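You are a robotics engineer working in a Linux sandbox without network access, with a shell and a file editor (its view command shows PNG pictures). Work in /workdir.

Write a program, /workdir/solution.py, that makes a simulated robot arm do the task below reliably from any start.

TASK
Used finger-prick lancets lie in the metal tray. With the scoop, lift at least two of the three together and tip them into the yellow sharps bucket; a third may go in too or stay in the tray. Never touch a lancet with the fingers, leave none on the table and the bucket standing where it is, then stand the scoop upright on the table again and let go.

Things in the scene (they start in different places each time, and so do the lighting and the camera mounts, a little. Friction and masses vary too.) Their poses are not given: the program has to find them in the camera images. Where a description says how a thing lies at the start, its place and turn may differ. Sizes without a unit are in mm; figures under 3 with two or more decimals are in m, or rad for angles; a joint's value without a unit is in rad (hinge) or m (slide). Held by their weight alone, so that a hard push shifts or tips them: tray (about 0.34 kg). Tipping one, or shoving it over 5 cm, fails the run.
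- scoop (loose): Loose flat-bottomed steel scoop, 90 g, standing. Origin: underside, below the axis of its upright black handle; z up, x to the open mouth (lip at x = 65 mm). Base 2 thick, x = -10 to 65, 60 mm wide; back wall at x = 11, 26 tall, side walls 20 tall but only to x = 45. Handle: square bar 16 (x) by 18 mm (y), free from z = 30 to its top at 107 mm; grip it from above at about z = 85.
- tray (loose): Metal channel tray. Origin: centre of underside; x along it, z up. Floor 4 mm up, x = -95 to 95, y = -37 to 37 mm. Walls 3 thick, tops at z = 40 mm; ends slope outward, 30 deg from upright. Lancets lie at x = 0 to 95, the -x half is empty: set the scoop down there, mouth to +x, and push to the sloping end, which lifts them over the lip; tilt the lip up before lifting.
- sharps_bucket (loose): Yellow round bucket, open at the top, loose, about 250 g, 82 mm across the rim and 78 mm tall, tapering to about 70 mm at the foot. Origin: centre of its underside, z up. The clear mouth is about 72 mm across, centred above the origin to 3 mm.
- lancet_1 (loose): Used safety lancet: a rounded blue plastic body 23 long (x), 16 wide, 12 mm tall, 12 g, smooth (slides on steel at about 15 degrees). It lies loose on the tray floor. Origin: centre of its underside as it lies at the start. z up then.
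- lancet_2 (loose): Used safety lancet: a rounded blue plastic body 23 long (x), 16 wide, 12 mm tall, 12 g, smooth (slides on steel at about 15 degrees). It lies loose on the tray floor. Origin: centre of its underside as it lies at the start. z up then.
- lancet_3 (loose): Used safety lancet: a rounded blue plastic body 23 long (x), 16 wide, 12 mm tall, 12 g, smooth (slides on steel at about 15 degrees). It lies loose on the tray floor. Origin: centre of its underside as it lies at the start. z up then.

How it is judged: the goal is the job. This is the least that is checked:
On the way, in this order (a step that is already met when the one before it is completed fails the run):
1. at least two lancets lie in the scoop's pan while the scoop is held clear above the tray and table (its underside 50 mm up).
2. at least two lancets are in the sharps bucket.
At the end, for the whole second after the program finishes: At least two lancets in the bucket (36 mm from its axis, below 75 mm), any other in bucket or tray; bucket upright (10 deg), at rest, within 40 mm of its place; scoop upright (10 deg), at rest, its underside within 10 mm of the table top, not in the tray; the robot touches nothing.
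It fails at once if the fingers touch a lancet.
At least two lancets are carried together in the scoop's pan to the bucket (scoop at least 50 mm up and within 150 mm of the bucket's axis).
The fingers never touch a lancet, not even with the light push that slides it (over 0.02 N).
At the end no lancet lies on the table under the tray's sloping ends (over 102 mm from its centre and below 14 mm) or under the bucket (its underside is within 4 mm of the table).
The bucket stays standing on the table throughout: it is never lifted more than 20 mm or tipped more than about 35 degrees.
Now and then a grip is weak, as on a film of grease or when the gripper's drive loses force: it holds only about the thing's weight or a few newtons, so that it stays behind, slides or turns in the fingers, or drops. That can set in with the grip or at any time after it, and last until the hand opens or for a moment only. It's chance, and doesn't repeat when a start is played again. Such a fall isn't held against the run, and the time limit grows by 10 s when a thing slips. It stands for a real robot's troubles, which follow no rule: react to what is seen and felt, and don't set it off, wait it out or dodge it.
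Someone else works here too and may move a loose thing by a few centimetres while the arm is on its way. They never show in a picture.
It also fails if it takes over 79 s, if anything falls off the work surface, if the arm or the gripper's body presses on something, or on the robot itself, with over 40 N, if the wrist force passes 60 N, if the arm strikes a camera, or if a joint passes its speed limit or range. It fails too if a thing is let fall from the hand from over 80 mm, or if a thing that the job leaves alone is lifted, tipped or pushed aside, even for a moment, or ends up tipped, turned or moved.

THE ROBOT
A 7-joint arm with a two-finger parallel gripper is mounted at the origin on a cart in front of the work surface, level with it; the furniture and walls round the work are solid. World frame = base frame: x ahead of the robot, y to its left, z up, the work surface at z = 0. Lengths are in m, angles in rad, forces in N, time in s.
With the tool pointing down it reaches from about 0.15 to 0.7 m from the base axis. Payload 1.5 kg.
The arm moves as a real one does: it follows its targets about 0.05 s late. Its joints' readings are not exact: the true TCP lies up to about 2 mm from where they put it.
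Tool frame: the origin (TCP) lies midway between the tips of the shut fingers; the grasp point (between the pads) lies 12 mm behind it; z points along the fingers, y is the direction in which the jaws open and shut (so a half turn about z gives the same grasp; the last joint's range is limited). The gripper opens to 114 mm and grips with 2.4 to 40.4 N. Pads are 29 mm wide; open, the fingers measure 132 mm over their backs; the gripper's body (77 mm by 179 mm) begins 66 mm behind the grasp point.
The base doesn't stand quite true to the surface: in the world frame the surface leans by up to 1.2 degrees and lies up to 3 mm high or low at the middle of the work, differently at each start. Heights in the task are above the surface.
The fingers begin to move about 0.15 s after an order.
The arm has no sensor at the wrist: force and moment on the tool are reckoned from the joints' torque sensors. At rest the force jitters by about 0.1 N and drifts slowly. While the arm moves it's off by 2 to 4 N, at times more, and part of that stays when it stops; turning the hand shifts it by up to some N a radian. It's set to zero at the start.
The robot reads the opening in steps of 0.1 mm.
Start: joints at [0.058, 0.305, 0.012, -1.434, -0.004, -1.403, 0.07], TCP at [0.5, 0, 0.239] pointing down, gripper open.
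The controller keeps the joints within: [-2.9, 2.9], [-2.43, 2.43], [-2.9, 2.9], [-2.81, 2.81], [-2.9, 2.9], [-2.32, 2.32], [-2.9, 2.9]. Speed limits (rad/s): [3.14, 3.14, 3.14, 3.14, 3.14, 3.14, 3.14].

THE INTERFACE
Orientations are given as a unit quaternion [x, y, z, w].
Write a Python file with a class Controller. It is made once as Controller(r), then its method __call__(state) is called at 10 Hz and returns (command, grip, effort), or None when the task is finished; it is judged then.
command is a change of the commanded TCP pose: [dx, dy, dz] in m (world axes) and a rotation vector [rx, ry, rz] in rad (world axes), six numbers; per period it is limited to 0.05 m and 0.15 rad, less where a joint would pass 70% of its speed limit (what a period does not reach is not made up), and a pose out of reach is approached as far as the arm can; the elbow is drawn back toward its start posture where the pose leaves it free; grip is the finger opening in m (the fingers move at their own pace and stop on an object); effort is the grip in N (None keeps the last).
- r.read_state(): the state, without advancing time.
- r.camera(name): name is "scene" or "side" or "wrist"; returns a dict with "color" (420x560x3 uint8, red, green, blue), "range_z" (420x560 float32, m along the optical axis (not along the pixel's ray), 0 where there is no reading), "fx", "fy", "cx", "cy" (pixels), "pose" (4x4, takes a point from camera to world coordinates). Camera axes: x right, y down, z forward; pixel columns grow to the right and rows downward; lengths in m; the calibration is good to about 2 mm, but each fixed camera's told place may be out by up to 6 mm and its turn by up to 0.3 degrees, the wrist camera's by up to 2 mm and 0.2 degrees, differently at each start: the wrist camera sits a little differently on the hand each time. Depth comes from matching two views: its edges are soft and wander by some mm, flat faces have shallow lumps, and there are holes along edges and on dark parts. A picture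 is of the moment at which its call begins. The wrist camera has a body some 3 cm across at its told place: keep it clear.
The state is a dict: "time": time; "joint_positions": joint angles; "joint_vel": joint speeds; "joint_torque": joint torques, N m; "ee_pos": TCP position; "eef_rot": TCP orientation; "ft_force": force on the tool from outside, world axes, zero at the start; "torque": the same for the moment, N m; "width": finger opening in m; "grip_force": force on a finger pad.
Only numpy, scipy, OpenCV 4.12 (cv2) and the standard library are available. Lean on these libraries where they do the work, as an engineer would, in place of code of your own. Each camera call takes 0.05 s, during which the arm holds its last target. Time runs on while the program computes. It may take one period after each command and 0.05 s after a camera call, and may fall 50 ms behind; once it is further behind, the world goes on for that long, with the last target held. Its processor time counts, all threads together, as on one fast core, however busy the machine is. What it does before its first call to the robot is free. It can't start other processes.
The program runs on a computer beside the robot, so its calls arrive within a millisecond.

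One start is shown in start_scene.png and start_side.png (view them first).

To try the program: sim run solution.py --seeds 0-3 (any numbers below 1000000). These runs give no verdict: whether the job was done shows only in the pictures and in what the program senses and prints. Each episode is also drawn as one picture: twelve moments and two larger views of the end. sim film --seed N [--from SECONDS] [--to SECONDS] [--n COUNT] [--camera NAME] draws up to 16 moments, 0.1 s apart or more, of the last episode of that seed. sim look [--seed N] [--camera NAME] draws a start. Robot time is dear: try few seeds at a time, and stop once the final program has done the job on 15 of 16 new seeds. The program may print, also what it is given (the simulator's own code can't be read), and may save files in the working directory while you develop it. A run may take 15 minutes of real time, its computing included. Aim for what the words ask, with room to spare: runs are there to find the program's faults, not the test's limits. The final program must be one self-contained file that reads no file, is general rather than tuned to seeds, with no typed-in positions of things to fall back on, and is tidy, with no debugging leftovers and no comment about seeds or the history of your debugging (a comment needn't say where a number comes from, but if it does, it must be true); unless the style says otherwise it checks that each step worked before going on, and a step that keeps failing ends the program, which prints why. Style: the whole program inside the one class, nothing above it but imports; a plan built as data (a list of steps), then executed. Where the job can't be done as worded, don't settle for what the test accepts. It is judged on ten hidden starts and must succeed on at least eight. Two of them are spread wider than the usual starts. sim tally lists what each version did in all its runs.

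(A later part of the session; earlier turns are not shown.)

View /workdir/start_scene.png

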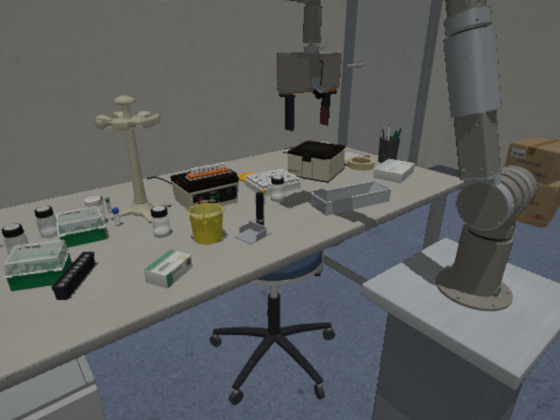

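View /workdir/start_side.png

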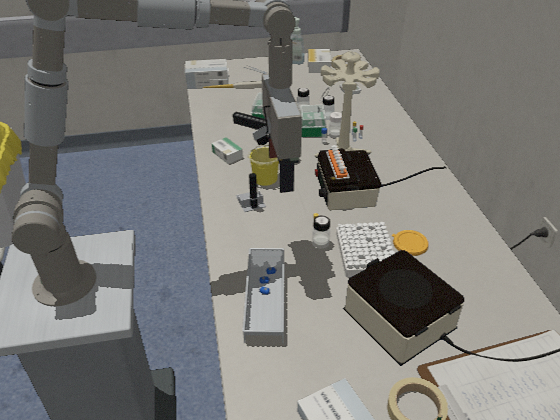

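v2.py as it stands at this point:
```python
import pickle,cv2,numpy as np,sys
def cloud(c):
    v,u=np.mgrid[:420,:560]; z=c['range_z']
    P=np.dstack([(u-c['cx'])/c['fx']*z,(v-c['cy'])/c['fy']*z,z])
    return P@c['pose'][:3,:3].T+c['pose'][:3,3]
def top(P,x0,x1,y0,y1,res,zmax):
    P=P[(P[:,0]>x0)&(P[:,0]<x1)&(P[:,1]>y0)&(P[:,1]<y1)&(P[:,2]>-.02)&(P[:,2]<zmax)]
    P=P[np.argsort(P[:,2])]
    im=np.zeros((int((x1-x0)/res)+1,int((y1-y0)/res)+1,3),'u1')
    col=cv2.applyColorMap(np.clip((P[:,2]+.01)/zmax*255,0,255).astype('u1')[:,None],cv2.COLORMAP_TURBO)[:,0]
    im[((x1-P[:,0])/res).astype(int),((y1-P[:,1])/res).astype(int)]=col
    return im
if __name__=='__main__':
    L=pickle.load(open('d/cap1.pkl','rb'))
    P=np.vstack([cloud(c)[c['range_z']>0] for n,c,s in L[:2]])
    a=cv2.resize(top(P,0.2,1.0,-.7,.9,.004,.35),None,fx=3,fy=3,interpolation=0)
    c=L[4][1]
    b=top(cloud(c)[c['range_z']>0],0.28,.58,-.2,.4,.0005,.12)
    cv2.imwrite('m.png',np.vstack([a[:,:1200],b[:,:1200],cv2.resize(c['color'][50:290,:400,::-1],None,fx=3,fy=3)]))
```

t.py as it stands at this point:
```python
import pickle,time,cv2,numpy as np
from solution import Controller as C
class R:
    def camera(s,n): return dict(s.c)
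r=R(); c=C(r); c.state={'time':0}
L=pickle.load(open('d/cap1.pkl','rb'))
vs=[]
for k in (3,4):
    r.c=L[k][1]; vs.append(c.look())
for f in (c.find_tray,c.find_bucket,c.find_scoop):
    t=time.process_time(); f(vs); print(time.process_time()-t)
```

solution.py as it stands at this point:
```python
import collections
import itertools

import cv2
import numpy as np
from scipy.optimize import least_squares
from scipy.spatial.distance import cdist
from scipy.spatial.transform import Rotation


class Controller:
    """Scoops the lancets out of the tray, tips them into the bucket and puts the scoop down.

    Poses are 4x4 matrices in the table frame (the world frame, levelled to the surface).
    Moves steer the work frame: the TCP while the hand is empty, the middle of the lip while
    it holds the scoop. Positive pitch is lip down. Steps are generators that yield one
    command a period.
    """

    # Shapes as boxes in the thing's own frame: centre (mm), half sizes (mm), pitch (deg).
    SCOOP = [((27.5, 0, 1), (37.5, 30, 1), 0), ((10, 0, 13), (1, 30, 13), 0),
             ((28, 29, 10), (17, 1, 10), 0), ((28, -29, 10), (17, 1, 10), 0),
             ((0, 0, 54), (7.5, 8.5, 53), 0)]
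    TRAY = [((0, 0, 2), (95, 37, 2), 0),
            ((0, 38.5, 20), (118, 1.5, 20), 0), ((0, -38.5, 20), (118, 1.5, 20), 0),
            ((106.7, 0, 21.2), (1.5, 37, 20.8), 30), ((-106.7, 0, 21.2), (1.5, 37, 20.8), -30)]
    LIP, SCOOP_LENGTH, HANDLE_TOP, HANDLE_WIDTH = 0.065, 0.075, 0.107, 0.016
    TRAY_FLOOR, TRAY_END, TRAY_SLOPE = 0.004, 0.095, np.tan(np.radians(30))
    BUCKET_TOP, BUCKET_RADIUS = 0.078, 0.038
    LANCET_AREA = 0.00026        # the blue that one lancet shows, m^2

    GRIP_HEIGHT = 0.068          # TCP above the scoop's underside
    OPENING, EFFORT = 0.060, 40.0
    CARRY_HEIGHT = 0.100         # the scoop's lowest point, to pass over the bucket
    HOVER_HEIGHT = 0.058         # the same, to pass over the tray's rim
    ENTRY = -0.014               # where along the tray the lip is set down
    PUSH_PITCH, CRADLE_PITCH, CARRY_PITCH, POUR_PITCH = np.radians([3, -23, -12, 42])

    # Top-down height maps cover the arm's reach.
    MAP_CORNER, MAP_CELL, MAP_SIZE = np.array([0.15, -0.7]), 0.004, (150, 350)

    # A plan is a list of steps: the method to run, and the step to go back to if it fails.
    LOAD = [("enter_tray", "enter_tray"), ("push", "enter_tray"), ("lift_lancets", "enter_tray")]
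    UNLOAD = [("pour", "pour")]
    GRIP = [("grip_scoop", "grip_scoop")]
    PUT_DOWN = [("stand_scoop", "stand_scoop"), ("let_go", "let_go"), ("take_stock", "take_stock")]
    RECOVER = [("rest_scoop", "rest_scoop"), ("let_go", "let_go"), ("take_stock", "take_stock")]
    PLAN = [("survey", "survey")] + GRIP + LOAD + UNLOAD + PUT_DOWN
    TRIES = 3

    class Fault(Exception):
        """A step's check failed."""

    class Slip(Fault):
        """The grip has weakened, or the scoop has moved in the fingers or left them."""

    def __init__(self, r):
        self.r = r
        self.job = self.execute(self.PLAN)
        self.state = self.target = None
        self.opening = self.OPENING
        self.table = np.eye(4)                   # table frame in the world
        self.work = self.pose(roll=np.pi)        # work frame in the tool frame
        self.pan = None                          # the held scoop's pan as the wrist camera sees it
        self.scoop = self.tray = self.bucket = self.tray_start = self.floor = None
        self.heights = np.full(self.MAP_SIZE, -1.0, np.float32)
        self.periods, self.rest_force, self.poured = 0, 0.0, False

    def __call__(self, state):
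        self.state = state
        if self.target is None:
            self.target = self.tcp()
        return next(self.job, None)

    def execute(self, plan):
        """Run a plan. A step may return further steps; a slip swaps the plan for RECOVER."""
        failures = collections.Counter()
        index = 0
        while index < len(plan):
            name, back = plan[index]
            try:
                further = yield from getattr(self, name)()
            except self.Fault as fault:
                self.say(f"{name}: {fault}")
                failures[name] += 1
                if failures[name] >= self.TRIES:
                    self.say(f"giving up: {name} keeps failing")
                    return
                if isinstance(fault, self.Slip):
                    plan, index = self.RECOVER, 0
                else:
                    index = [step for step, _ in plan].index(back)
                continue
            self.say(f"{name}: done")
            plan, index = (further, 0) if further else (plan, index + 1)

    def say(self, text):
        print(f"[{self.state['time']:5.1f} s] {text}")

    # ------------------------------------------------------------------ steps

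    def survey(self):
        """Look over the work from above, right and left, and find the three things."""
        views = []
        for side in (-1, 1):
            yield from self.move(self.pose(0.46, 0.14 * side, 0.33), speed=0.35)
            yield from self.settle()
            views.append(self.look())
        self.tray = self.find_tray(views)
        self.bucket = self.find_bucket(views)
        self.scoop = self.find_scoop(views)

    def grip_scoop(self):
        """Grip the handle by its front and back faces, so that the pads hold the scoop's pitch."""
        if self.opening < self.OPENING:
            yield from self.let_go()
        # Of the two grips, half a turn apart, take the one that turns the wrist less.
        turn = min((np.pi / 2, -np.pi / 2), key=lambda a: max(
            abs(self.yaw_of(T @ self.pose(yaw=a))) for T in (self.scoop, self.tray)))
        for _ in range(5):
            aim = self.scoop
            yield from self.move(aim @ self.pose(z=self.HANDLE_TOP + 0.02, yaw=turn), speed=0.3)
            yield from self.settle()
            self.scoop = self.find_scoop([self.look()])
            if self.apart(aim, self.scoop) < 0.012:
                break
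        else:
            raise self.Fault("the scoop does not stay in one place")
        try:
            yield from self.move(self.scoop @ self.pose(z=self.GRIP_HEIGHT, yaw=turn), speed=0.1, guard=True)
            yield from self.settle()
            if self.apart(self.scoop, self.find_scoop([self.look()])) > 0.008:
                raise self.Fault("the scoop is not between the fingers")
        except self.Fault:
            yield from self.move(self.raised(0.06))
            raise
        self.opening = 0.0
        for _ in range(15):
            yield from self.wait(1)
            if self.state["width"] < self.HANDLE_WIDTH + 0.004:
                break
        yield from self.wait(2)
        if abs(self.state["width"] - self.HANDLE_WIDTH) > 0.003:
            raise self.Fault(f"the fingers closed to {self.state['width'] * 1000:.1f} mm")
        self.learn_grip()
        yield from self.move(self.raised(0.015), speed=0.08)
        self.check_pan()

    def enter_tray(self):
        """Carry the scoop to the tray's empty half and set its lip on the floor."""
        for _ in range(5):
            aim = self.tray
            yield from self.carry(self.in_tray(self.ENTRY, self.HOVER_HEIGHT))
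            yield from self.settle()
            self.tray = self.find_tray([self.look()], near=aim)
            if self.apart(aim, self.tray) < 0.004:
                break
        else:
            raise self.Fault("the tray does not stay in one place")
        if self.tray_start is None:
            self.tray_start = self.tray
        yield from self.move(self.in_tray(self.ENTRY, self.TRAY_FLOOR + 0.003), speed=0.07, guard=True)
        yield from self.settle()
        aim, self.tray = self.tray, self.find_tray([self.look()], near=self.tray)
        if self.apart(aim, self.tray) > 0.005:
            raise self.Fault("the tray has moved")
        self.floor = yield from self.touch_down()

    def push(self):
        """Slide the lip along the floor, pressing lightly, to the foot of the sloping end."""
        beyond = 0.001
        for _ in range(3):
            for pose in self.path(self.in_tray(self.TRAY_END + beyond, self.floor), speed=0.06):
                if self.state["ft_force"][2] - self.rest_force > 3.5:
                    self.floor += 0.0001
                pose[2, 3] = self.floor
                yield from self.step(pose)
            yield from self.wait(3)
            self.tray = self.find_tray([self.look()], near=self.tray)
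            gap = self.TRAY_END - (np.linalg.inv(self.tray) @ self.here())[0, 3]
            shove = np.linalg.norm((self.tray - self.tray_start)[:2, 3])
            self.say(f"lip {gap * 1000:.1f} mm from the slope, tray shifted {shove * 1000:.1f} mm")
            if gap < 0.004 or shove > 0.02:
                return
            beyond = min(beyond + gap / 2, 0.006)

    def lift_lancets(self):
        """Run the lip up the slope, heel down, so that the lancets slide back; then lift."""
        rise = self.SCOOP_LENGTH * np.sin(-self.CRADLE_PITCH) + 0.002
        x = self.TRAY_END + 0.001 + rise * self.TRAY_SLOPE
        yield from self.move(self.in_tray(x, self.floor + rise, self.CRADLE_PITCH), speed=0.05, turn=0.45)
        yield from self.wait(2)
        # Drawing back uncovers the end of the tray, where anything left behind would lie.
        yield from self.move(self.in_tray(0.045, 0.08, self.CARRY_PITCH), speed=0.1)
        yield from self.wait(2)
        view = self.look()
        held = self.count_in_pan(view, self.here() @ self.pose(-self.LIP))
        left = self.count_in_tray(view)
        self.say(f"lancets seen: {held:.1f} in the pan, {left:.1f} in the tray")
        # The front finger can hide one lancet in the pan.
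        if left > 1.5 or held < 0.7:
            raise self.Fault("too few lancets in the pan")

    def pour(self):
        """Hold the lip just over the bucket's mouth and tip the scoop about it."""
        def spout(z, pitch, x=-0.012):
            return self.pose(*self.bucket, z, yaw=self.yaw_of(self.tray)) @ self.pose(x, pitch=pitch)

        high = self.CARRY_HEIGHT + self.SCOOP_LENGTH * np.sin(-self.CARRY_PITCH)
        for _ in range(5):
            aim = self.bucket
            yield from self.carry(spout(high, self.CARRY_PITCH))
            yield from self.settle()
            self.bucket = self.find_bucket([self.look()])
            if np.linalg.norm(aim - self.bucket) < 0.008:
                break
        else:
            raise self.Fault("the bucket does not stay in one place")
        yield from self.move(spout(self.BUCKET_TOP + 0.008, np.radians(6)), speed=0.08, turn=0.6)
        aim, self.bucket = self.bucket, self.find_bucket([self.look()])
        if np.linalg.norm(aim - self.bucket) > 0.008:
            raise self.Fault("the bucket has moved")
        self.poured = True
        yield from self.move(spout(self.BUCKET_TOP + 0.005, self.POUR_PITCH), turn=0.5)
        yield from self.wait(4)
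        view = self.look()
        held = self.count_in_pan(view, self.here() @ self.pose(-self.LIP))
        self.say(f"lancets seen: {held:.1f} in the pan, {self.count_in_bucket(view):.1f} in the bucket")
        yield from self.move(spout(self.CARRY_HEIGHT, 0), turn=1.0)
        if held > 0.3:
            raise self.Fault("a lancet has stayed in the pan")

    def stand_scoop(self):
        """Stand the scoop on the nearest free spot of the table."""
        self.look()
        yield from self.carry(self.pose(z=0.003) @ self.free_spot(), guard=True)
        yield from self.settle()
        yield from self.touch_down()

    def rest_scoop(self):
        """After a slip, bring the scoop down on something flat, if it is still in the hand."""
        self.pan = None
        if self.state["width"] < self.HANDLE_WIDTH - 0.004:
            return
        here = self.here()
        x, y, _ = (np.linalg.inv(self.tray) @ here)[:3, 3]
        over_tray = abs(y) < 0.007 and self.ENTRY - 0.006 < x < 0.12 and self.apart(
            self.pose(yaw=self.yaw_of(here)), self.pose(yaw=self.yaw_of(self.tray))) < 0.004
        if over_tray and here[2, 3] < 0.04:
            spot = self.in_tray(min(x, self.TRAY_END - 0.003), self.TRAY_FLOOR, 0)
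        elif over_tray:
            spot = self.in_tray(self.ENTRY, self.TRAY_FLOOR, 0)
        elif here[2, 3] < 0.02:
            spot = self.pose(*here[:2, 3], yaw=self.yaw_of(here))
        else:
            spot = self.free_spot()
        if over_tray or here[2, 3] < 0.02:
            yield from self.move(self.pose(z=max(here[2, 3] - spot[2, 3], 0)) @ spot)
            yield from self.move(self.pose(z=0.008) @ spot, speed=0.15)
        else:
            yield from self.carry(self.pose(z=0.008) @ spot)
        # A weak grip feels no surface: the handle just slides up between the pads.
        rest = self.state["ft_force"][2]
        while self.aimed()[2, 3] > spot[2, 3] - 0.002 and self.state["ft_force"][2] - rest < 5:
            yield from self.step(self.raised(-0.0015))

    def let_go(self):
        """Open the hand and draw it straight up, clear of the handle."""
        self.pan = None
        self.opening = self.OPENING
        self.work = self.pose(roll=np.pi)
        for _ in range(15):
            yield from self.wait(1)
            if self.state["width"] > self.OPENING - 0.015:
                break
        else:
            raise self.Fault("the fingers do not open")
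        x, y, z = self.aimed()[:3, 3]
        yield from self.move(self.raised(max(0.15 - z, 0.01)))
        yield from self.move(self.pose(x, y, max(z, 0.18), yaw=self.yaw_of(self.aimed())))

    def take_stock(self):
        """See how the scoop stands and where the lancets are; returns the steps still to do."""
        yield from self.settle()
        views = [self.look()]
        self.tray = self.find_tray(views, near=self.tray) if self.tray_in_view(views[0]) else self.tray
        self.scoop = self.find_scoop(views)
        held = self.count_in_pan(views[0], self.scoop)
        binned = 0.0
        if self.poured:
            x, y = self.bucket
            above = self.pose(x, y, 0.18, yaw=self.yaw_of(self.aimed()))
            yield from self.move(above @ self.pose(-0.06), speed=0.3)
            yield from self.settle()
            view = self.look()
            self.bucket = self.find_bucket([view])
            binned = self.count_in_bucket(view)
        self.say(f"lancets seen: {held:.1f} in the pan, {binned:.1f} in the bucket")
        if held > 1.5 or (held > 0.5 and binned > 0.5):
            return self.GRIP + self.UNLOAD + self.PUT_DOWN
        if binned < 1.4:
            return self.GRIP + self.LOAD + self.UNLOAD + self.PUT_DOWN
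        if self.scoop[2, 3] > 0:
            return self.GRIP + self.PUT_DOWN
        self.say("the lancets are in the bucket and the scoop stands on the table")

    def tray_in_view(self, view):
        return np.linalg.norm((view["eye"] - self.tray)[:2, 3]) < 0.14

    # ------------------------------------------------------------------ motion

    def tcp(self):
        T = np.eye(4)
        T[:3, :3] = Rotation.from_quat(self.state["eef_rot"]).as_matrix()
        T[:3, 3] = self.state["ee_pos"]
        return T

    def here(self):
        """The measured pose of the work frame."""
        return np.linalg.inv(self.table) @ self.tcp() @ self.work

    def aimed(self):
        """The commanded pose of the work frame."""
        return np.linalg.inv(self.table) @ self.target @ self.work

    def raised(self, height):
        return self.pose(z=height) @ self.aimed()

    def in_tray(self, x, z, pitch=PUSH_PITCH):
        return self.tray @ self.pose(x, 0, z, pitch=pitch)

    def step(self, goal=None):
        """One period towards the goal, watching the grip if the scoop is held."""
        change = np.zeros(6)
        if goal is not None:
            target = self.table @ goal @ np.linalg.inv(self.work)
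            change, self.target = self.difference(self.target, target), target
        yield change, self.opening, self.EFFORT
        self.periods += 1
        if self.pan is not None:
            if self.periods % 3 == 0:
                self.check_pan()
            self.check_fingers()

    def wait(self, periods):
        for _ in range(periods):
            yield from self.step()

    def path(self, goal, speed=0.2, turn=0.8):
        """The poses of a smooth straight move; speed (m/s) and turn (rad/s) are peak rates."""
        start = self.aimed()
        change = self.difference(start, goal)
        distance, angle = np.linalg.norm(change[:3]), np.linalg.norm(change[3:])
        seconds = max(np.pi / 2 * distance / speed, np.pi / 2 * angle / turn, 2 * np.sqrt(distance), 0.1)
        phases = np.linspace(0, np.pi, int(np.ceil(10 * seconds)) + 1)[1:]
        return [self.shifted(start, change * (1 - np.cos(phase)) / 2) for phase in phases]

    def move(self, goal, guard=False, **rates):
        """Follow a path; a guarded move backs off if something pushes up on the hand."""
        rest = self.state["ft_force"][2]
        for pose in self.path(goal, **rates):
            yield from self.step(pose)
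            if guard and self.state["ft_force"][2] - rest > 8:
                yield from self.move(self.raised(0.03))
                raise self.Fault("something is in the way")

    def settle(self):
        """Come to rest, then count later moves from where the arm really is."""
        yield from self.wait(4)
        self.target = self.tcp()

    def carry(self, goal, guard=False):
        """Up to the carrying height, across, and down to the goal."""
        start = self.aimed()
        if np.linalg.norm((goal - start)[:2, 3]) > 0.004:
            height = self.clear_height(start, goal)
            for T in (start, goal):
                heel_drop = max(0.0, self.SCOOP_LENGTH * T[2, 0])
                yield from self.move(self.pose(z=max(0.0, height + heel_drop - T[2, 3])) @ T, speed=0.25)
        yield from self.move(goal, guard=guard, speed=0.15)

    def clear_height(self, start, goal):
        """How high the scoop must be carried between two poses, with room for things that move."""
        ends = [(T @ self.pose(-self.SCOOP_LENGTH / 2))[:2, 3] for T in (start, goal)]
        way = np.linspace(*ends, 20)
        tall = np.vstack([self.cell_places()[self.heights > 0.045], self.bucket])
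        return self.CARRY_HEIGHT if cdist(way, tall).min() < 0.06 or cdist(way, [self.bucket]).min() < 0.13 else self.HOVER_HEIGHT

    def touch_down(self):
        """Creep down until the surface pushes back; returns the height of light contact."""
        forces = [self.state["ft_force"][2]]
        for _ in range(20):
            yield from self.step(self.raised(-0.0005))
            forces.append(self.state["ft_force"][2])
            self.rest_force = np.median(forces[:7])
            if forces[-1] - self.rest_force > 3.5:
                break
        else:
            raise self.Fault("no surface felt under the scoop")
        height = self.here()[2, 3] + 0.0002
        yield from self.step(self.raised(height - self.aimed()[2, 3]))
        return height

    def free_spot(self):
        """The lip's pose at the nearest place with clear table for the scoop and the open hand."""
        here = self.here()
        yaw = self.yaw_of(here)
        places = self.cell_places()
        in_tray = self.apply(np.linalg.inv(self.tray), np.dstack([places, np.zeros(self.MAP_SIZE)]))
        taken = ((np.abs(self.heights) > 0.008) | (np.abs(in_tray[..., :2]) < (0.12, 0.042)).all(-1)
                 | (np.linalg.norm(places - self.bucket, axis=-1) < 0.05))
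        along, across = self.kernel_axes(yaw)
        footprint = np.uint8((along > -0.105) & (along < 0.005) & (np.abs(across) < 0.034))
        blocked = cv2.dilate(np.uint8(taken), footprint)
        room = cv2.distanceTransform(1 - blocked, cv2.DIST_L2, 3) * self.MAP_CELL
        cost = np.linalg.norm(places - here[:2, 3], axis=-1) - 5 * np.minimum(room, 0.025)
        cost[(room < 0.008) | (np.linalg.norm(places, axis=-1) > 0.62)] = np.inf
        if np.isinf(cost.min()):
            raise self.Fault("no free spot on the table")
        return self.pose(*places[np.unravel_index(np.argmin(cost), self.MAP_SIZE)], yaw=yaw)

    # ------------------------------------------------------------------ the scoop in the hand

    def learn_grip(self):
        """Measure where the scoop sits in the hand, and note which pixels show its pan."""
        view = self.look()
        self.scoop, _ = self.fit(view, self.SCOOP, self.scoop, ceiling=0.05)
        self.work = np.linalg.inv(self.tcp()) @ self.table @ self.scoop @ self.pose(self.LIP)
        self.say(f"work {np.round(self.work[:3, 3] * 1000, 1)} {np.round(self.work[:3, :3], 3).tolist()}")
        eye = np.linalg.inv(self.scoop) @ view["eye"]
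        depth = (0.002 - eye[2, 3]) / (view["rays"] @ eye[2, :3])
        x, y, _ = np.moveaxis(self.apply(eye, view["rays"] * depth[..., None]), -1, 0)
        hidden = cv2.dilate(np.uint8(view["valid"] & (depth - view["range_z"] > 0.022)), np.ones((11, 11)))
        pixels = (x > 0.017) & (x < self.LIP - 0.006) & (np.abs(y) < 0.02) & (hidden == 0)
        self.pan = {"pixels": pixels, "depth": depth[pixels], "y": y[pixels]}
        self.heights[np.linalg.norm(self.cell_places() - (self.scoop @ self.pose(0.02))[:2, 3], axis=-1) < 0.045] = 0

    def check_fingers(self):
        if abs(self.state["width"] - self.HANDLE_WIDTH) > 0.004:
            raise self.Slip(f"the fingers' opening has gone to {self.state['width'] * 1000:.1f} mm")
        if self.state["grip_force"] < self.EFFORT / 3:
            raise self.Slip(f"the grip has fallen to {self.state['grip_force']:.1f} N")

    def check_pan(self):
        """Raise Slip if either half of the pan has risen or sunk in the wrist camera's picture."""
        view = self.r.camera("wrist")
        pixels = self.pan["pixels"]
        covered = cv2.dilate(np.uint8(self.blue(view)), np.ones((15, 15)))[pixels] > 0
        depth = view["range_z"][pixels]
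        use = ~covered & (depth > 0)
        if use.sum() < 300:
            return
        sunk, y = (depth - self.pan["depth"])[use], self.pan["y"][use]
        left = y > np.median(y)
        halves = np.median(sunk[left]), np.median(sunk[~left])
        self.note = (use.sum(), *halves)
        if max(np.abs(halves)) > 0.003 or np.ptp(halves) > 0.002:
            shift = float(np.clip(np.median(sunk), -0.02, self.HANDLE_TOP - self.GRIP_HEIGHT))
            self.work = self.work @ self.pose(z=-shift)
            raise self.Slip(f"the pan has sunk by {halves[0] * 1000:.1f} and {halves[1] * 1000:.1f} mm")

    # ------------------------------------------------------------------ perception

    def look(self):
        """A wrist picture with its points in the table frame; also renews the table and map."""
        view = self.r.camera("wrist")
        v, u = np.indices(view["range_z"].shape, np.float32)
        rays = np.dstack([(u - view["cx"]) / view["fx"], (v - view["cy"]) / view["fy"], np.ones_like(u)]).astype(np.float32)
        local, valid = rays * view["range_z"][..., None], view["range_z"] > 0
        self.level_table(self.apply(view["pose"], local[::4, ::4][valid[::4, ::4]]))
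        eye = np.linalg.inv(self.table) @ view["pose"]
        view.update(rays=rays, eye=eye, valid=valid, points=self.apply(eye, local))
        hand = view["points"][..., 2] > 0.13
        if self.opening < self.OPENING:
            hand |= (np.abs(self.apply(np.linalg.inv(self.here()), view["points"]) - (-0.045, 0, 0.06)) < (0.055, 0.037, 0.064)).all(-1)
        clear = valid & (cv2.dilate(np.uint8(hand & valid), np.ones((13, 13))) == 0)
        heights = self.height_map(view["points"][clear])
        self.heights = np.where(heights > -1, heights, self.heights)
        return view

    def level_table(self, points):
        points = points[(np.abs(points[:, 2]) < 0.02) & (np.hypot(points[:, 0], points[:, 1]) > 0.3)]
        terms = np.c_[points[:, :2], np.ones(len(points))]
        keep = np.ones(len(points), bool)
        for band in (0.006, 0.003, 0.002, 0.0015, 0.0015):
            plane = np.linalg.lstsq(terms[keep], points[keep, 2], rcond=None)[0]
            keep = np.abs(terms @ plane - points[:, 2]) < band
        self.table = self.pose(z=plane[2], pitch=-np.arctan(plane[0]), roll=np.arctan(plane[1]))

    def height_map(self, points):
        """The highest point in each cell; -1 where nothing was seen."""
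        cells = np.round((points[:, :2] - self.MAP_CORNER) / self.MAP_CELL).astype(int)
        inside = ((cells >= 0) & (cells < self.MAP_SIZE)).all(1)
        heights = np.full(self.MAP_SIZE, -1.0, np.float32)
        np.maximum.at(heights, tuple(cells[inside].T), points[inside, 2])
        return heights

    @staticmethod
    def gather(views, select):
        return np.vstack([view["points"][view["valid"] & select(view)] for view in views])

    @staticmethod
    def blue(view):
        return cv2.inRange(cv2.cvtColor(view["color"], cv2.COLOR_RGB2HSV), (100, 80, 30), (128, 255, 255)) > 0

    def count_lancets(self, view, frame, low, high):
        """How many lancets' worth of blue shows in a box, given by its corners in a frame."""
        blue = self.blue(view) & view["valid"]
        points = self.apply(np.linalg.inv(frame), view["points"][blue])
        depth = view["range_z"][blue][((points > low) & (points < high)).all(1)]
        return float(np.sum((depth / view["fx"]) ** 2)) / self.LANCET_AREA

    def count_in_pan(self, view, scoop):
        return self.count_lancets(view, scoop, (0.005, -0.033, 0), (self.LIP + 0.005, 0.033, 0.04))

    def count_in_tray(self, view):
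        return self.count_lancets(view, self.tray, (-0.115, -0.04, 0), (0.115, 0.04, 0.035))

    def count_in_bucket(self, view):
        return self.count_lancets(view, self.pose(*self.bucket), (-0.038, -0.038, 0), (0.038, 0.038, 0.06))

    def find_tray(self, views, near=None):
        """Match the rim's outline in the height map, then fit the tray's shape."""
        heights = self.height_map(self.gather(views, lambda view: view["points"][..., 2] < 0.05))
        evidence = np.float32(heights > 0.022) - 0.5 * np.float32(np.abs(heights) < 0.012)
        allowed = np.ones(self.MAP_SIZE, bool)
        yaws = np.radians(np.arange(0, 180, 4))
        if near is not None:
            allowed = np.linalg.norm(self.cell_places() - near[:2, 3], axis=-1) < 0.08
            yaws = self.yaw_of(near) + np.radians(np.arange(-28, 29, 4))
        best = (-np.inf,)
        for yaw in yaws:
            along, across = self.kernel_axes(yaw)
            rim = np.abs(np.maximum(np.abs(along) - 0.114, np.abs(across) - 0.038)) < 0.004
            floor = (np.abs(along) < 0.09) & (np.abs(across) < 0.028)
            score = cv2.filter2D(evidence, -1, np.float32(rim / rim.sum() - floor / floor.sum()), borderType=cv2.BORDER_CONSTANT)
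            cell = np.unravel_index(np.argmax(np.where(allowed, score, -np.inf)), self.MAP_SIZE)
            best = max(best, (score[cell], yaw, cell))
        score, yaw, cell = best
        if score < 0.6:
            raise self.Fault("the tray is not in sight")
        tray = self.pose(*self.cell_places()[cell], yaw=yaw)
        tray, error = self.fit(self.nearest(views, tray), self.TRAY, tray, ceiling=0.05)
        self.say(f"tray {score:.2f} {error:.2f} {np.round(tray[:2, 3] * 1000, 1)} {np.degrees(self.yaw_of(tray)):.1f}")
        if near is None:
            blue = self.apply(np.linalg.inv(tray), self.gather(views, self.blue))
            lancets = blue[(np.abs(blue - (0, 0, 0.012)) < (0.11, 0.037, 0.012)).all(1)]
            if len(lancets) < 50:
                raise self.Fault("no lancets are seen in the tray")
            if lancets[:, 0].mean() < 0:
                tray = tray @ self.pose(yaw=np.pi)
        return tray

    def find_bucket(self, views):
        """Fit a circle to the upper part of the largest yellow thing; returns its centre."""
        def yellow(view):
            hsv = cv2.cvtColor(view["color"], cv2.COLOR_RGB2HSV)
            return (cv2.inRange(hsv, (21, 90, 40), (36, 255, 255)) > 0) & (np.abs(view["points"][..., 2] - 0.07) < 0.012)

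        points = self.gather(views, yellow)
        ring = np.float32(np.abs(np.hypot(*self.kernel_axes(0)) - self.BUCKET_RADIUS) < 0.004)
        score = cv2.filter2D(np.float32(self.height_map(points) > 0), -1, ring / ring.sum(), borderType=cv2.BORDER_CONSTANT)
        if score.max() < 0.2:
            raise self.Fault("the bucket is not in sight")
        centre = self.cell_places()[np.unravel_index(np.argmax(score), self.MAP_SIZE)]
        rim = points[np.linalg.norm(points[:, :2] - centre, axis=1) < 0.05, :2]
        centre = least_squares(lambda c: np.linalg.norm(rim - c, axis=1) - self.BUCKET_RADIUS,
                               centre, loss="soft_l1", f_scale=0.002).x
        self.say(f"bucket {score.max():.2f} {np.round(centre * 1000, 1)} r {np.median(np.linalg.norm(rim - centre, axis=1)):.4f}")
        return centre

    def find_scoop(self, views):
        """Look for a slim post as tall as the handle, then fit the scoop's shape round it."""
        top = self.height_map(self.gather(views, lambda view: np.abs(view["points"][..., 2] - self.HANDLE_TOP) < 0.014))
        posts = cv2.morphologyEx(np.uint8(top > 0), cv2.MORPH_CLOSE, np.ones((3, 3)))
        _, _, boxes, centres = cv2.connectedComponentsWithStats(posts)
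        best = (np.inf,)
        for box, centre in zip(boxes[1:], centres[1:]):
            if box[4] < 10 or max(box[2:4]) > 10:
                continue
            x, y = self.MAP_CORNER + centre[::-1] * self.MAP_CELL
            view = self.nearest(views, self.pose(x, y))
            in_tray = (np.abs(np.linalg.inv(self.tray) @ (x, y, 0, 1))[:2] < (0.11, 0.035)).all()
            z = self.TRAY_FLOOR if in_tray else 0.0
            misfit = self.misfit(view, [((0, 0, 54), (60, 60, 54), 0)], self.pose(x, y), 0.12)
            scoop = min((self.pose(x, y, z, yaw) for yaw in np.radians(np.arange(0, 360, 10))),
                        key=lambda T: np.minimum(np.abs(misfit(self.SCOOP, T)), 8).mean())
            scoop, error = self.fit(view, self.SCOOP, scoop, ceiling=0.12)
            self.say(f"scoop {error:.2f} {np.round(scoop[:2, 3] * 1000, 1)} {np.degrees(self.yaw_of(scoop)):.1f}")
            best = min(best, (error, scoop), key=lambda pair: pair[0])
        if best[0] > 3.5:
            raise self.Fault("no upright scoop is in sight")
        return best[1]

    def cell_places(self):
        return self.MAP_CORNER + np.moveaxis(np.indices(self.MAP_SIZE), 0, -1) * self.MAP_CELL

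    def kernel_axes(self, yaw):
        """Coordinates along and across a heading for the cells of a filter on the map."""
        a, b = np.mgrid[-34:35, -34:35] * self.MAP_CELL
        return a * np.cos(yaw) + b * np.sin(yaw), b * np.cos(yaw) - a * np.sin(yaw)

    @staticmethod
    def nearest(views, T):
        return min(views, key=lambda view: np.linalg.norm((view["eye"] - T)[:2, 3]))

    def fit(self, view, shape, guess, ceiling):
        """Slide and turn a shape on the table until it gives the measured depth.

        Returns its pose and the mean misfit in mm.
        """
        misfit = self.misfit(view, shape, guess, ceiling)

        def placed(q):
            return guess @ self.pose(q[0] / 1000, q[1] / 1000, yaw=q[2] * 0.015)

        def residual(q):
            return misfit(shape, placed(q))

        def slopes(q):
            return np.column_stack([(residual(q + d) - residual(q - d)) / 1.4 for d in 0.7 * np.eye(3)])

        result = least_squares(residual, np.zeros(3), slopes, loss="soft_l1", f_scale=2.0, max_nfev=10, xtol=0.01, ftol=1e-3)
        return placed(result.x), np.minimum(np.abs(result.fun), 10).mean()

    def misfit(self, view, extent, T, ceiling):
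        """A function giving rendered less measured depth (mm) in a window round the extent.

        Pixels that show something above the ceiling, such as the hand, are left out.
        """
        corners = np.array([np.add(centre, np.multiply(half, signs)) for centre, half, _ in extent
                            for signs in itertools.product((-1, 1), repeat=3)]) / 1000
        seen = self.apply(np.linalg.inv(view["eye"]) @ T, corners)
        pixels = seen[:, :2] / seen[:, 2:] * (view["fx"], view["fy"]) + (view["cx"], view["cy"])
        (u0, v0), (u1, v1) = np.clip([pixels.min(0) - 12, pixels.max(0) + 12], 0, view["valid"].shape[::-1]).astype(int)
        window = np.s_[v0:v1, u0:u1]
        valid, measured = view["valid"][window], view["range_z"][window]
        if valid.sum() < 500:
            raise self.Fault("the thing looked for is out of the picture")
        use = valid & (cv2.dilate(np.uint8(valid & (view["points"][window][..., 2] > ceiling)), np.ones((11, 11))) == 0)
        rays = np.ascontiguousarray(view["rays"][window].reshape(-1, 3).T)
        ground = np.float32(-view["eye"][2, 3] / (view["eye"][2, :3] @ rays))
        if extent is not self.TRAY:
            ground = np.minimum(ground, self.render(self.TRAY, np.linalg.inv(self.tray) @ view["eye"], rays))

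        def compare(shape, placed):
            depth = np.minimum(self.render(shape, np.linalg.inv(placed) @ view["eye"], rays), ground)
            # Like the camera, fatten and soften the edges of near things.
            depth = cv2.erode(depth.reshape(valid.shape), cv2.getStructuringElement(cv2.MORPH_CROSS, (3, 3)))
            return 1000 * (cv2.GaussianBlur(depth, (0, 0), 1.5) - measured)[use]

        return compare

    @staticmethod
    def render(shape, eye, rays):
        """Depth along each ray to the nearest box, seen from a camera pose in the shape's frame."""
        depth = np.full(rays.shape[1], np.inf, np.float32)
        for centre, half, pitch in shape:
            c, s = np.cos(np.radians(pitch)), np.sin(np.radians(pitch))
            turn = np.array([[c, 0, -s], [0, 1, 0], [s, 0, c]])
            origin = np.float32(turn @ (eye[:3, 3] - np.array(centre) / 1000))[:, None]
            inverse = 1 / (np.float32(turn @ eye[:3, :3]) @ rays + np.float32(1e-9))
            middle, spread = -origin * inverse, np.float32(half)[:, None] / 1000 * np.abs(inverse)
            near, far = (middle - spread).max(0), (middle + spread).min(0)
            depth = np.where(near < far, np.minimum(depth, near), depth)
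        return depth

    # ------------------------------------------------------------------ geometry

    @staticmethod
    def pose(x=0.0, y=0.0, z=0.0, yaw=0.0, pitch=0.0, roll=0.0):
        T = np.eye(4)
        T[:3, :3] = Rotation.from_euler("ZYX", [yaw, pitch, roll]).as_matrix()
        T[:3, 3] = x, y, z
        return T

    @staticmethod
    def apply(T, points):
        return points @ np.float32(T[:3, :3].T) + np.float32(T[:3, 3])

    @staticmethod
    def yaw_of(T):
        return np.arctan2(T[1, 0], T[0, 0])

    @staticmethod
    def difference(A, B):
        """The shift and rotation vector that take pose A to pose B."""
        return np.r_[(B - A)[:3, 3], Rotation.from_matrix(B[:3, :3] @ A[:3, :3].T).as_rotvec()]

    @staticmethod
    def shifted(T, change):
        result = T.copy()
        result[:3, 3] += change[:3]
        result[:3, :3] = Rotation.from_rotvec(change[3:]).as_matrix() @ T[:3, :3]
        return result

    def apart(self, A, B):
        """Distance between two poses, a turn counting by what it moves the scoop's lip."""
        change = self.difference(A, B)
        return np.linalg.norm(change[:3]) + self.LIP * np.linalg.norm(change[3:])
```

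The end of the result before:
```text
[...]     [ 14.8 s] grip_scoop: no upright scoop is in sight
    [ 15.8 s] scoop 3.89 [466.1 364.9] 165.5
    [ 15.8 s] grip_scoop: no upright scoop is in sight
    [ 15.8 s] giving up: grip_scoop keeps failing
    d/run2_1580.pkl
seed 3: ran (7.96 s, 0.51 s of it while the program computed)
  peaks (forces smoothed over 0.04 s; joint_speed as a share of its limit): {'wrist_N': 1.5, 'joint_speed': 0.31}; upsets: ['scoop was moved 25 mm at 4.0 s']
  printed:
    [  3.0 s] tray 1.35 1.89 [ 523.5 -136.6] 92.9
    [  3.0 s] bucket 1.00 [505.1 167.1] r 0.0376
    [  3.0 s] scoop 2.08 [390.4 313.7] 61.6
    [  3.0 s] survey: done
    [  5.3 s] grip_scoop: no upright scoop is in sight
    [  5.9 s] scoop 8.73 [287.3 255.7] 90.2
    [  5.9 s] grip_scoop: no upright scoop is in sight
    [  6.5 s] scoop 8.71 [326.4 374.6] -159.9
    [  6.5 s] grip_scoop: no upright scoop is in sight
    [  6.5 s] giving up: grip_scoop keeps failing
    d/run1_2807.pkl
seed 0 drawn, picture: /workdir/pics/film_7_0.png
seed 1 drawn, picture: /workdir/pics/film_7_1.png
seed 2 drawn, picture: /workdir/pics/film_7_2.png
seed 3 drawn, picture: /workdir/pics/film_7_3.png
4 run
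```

```bash
cd /workdir; cat > v3.py <<'E'
import pickle,sys,glob,numpy as np,cv2
from v2 import cloud
I=[]
for a in sys.argv[1:]:
    n,k=a.split(':')
    L,V,M=pickle.load(open(glob.glob('d/run%s_*'%n)[0],'rb')); t,c=V[int(k)]
    P=cloud(c); h=cv2.applyColorMap(np.clip((P[...,2]+.01)/.17*255,0,255).astype('u1'),cv2.COLORMAP_TURBO); h[c['range_z']==0]=0
    I.append(np.hstack([cv2.putText(c['color'][...,::-1].copy(),'%s %.1f'%(n,t),(10,400),0,1,(0,255,255),2),h]))
if len(I)%2: I.append(I[0]*0)
cv2.imwrite('m.png',np.vstack([np.hstack(I[k:k+2]) for k in range(0,len(I),2)]))
E
python3 v3.py 1:2 1:3 2:2 2:4 4:2 4:3
```

View /workdir/m.png

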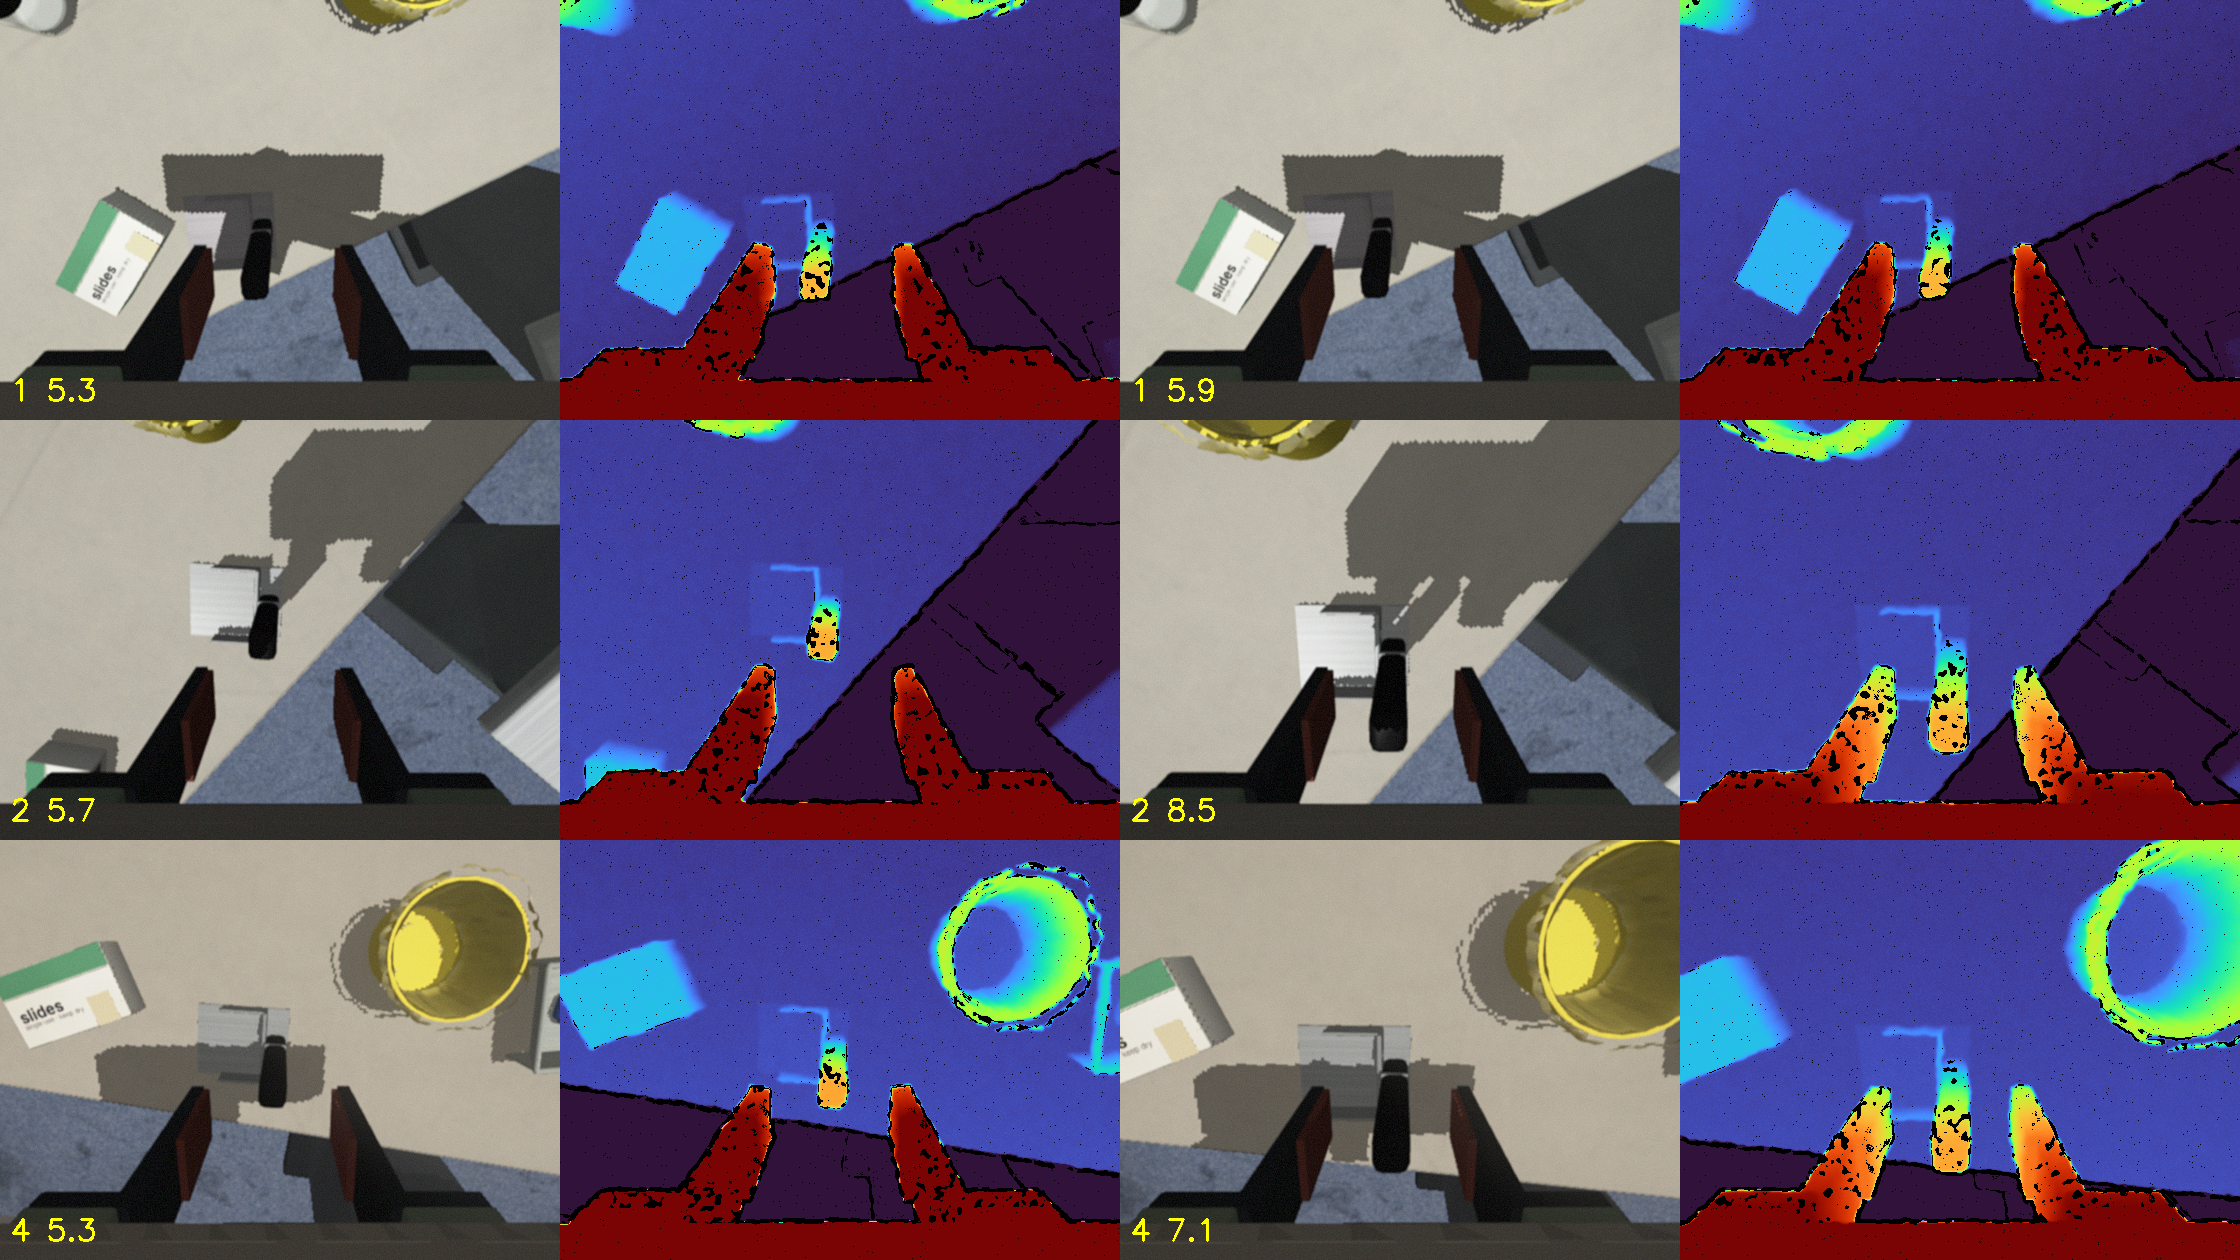

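```bash
cd /workdir; cat > edit.py <<'E'
s=open('solution.py').read()
def sub(a,b,new):
    global s
    i=s.index(a); j=s.index(b,i); s=s[:i]+new+s[j:]
sub("    def look(self):","    def level_table",'''    def look(self):
        """A wrist picture with its points in the table frame, less those on the hand.

        Also renews the table's plane and the map of what stands on it.
        """
        view = self.r.camera("wrist")
        v, u = np.indices(view["range_z"].shape, np.float32)
        rays = np.dstack([(u - view["cx"]) / view["fx"], (v - view["cy"]) / view["fy"], np.ones_like(u)]).astype(np.float32)
        local, valid = rays * view["range_z"][..., None], view["range_z"] > 0
        x, y, z = np.moveaxis(self.apply(np.linalg.inv(self.tcp()) @ view["pose"], local), -1, 0)
        hand = (z < -0.06) | ((z < 0.004) & (np.abs(x) < 0.022) & (np.abs(np.abs(y) - self.state["width"] / 2 - 0.018) < 0.022))
        valid &= ~self.grown(hand & valid, 5)
        self.level_table(self.apply(view["pose"], local[::4, ::4][valid[::4, ::4]]))
        eye = np.linalg.inv(self.table) @ view["pose"]
        points = self.apply(eye, local)
        view.update(rays=rays, eye=eye, valid=valid, points=points)
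        if self.opening < self.OPENING:
            from_lip = self.apply(np.linalg.inv(self.here()), points)
            valid = valid & ~self.grown(valid & (np.abs(from_lip - (-0.038, 0, 0.06)) < (0.045, 0.037, 0.064)).all(-1), 6)
        heights = self.height_map(points[valid])
        self.heights = np.where(heights > -1, heights, self.heights)
        return view

''')
sub("    def height_map","    @staticmethod\n    def gather",'''    def cells(self, points):
        """The map cells of those points that lie on the map, and which points they are."""
        cells = np.round((points[:, :2] - self.MAP_CORNER) / self.MAP_CELL).astype(int)
        inside = ((cells >= 0) & (cells < self.MAP_SIZE)).all(1)
        return tuple(cells[inside].T), inside

    def height_map(self, points):
        """The highest point in each cell; -1 where nothing was seen."""
        cells, inside = self.cells(points)
        heights = np.full(self.MAP_SIZE, -1.0, np.float32)
        np.maximum.at(heights, cells, points[inside, 2])
        return heights

    @staticmethod
    def grown(mask, pixels):
        return cv2.dilate(np.uint8(mask), np.ones((2 * pixels + 1,) * 2)) > 0

''')
sub("    def find_scoop","    def cell_places",'''    def find_scoop(self, views):
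        """Look for the top of a slim post as tall as the handle, then fit the scoop's shape round it."""
        best = (np.inf,)
        for view in views:
            top = view["valid"] & (np.abs(view["points"][..., 2] - self.HANDLE_TOP) < 0.012)
            points = view["points"][top]
            cells, inside = self.cells(points)
            area = np.zeros(self.MAP_SIZE, np.float32)
            np.add.at(area, cells, (view["range_z"][top][inside] / view["fx"]) ** 2)
            post, around = (cv2.boxFilter(area, -1, (size, size), normalize=False) for size in (7, 17))
            _, _, _, centres = cv2.connectedComponentsWithStats(np.uint8((post > 0.00012) & (post > 0.8 * around)))
            for centre in self.MAP_CORNER + centres[1:, ::-1] * self.MAP_CELL:
                x, y = points[np.linalg.norm(points[:, :2] - centre, axis=1) < 0.018, :2].mean(0)
                in_tray = (np.abs(np.linalg.inv(self.tray) @ (x, y, 0, 1))[:2] < (0.11, 0.035)).all()
                post_foot = self.pose(x, y, self.TRAY_FLOOR if in_tray else 0.0)
                misfit = self.misfit(view, [((0, 0, 54), (60, 60, 54), 0)], post_foot, 0.125)
                scoop = min((post_foot @ self.pose(yaw=yaw) for yaw in np.radians(np.arange(0, 360, 12))),
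                            key=lambda T: np.minimum(np.abs(misfit(self.SCOOP, T)), 8).mean())
                scoop, error = self.fit(view, self.SCOOP, scoop, ceiling=0.125)
                self.say(f"scoop {error:.2f} {post.max():.5f} {np.round(scoop[:2, 3] * 1000, 1)} {np.degrees(self.yaw_of(scoop)):.1f}")
                best = min(best, (error, scoop), key=lambda pair: pair[0])
        if best[0] > 4:
            raise self.Fault("no upright scoop is in sight")
        return best[1]

''')
s=s.replace('''        valid, measured = view["valid"][window], view["range_z"][window]
''','''        valid, heights = view["valid"][window], view["points"][window][..., 2]
''').replace('''        use = valid & (cv2.dilate(np.uint8(valid & (view["points"][window][..., 2] > ceiling)), np.ones((11, 11))) == 0)
''','''        use = valid & ~self.grown(valid & (heights > ceiling), 5)
''').replace('''        if extent is not self.TRAY:
''','''        measured = np.where(heights < -0.01, ground.reshape(valid.shape), view["range_z"][window])
        if extent is not self.TRAY:
''').replace("Pixels that show something above the ceiling, such as the hand, are left out.","Pixels that show something above the ceiling are left out.")
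s=s.replace('''        hidden = cv2.dilate(np.uint8(view["valid"] & (depth - view["range_z"] > 0.022)), np.ones((11, 11)))
''','''        hidden = self.grown((view["range_z"] > 0) & (depth - view["range_z"] > 0.022), 5)
''').replace("(hidden == 0)","~hidden").replace("cv2.dilate(np.uint8(self.blue(view)), np.ones((15, 15)))[pixels] > 0","self.grown(self.blue(view), 7)[pixels]")
s=s.replace('''        blue = self.blue(view) & view["valid"]
''','''        blue = self.blue(view) & (view["range_z"] > 0)
''')
s=s.replace("self.fit(view, self.SCOOP, self.scoop, ceiling=0.05)","self.fit(view, self.SCOOP, self.scoop, ceiling=0.125)")
open('solution.py','w').write(s)
E
python3 edit.py; cat > t.py <<'E'
import pickle,time,cv2,numpy as np,glob,sys
from solution import Controller as C
class R:
    def camera(s,n): return dict(s.c)
for n in sys.argv[1:]:
    L,V,M=pickle.load(open(glob.glob('d/run%s_*'%n)[0],'rb'))
    r=R(); c=C(r); c.tray=L[-1]['tray']; print('run',n)
    for t,v in V:
        st=[l for l in L if l['time']==t][0]
        if st['width']<.03 and t>12: continue
        c.state=st; r.c=v; t0=time.process_time(); vw=c.look(); t1=time.process_time()
        try: c.find_scoop([vw])
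        except C.Fault as e: print(t,e)
    print(t1-t0,time.process_time()-t1)
E
OMP_NUM_THREADS=1 python3 t.py 0 1 2 3 4
```

```text
run 0
1.0 no upright scoop is in sight
[  2.5 s] scoop 2.25 0.00016 [404.  290.7] 94.9
[  4.4 s] scoop 1.64 0.00024 [404.  291.2] 95.6
[  5.2 s] scoop 1.50 0.00022 [403.6 291. ] 95.0
7.525 no upright scoop is in sight
[ 44.7 s] scoop 1.65 0.00023 [405.9 283.7] 97.2
0.02870633899999997 0.1734740990000001
run 1
1.3 no upright scoop is in sight
[  3.0 s] scoop 1.93 0.00024 [391.3 312.9] 68.0
[  5.3 s] scoop 1.42 0.00020 [377.2 334.1] 62.6
[  5.9 s] scoop 1.47 0.00023 [377.4 334.1] 62.3
[  6.5 s] scoop 1.49 0.00023 [377.6 333.9] 63.6
0.05333950700000001 0.3416365990000001
run 2
1.3 no upright scoop is in sight
[  3.0 s] scoop 1.50 0.00021 [368.2 202.9] 35.6
[  5.7 s] scoop 1.46 0.00020 [384.3 192.3] 36.6
[  6.8 s] scoop 1.63 0.00020 [384.4 192.2] 36.8
[  8.5 s] scoop 1.69 0.00023 [384.7 192.6] 36.5
[  9.8 s] scoop 1.62 0.00021 [384.3 192. ] 38.5
14.775 no upright scoop is in sight
15.7667 no upright scoop is in sight
0.031006094000000317 0.0016325180000000827
run 3
1.3 no upright scoop is in sight
[  3.0 s] scoop 2.23 0.00024 [520.8 350.4] 100.0
[  5.4 s] scoop 1.48 0.00043 [522.  350.9] 101.7
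[  7.1 s] scoop 1.55 0.00020 [522.4 350.7] 103.0
8.1917 no upright scoop is in sight
[ 41.0 s] scoop 1.67 0.00018 [404.8  21.6] 73.7
[ 42.4 s] scoop 1.60 0.00028 [403.4  22.7] 70.4
0.02718635200000019 0.11641896499999937
run 4
1.3 no upright scoop is in sight
[  3.0 s] scoop 2.35 0.00022 [405.8 289.3] 107.4
[  5.3 s] scoop 1.67 0.00022 [404.3 291.3] 96.7
[  7.1 s] scoop 1.55 0.00022 [403.7 291.2] 96.7
[  8.1 s] scoop 1.70 0.00018 [404.5 290.9] 98.3
[  9.7 s] scoop 1.46 0.00024 [403.7 291.2] 96.4
10.7167 no upright scoop is in sight
[ 42.2 s] scoop 1.67 0.00020 [395.2 -87.9] 107.5
44.425 no upright scoop is in sight
0.025005668999999564 0.0013639570000005818
```

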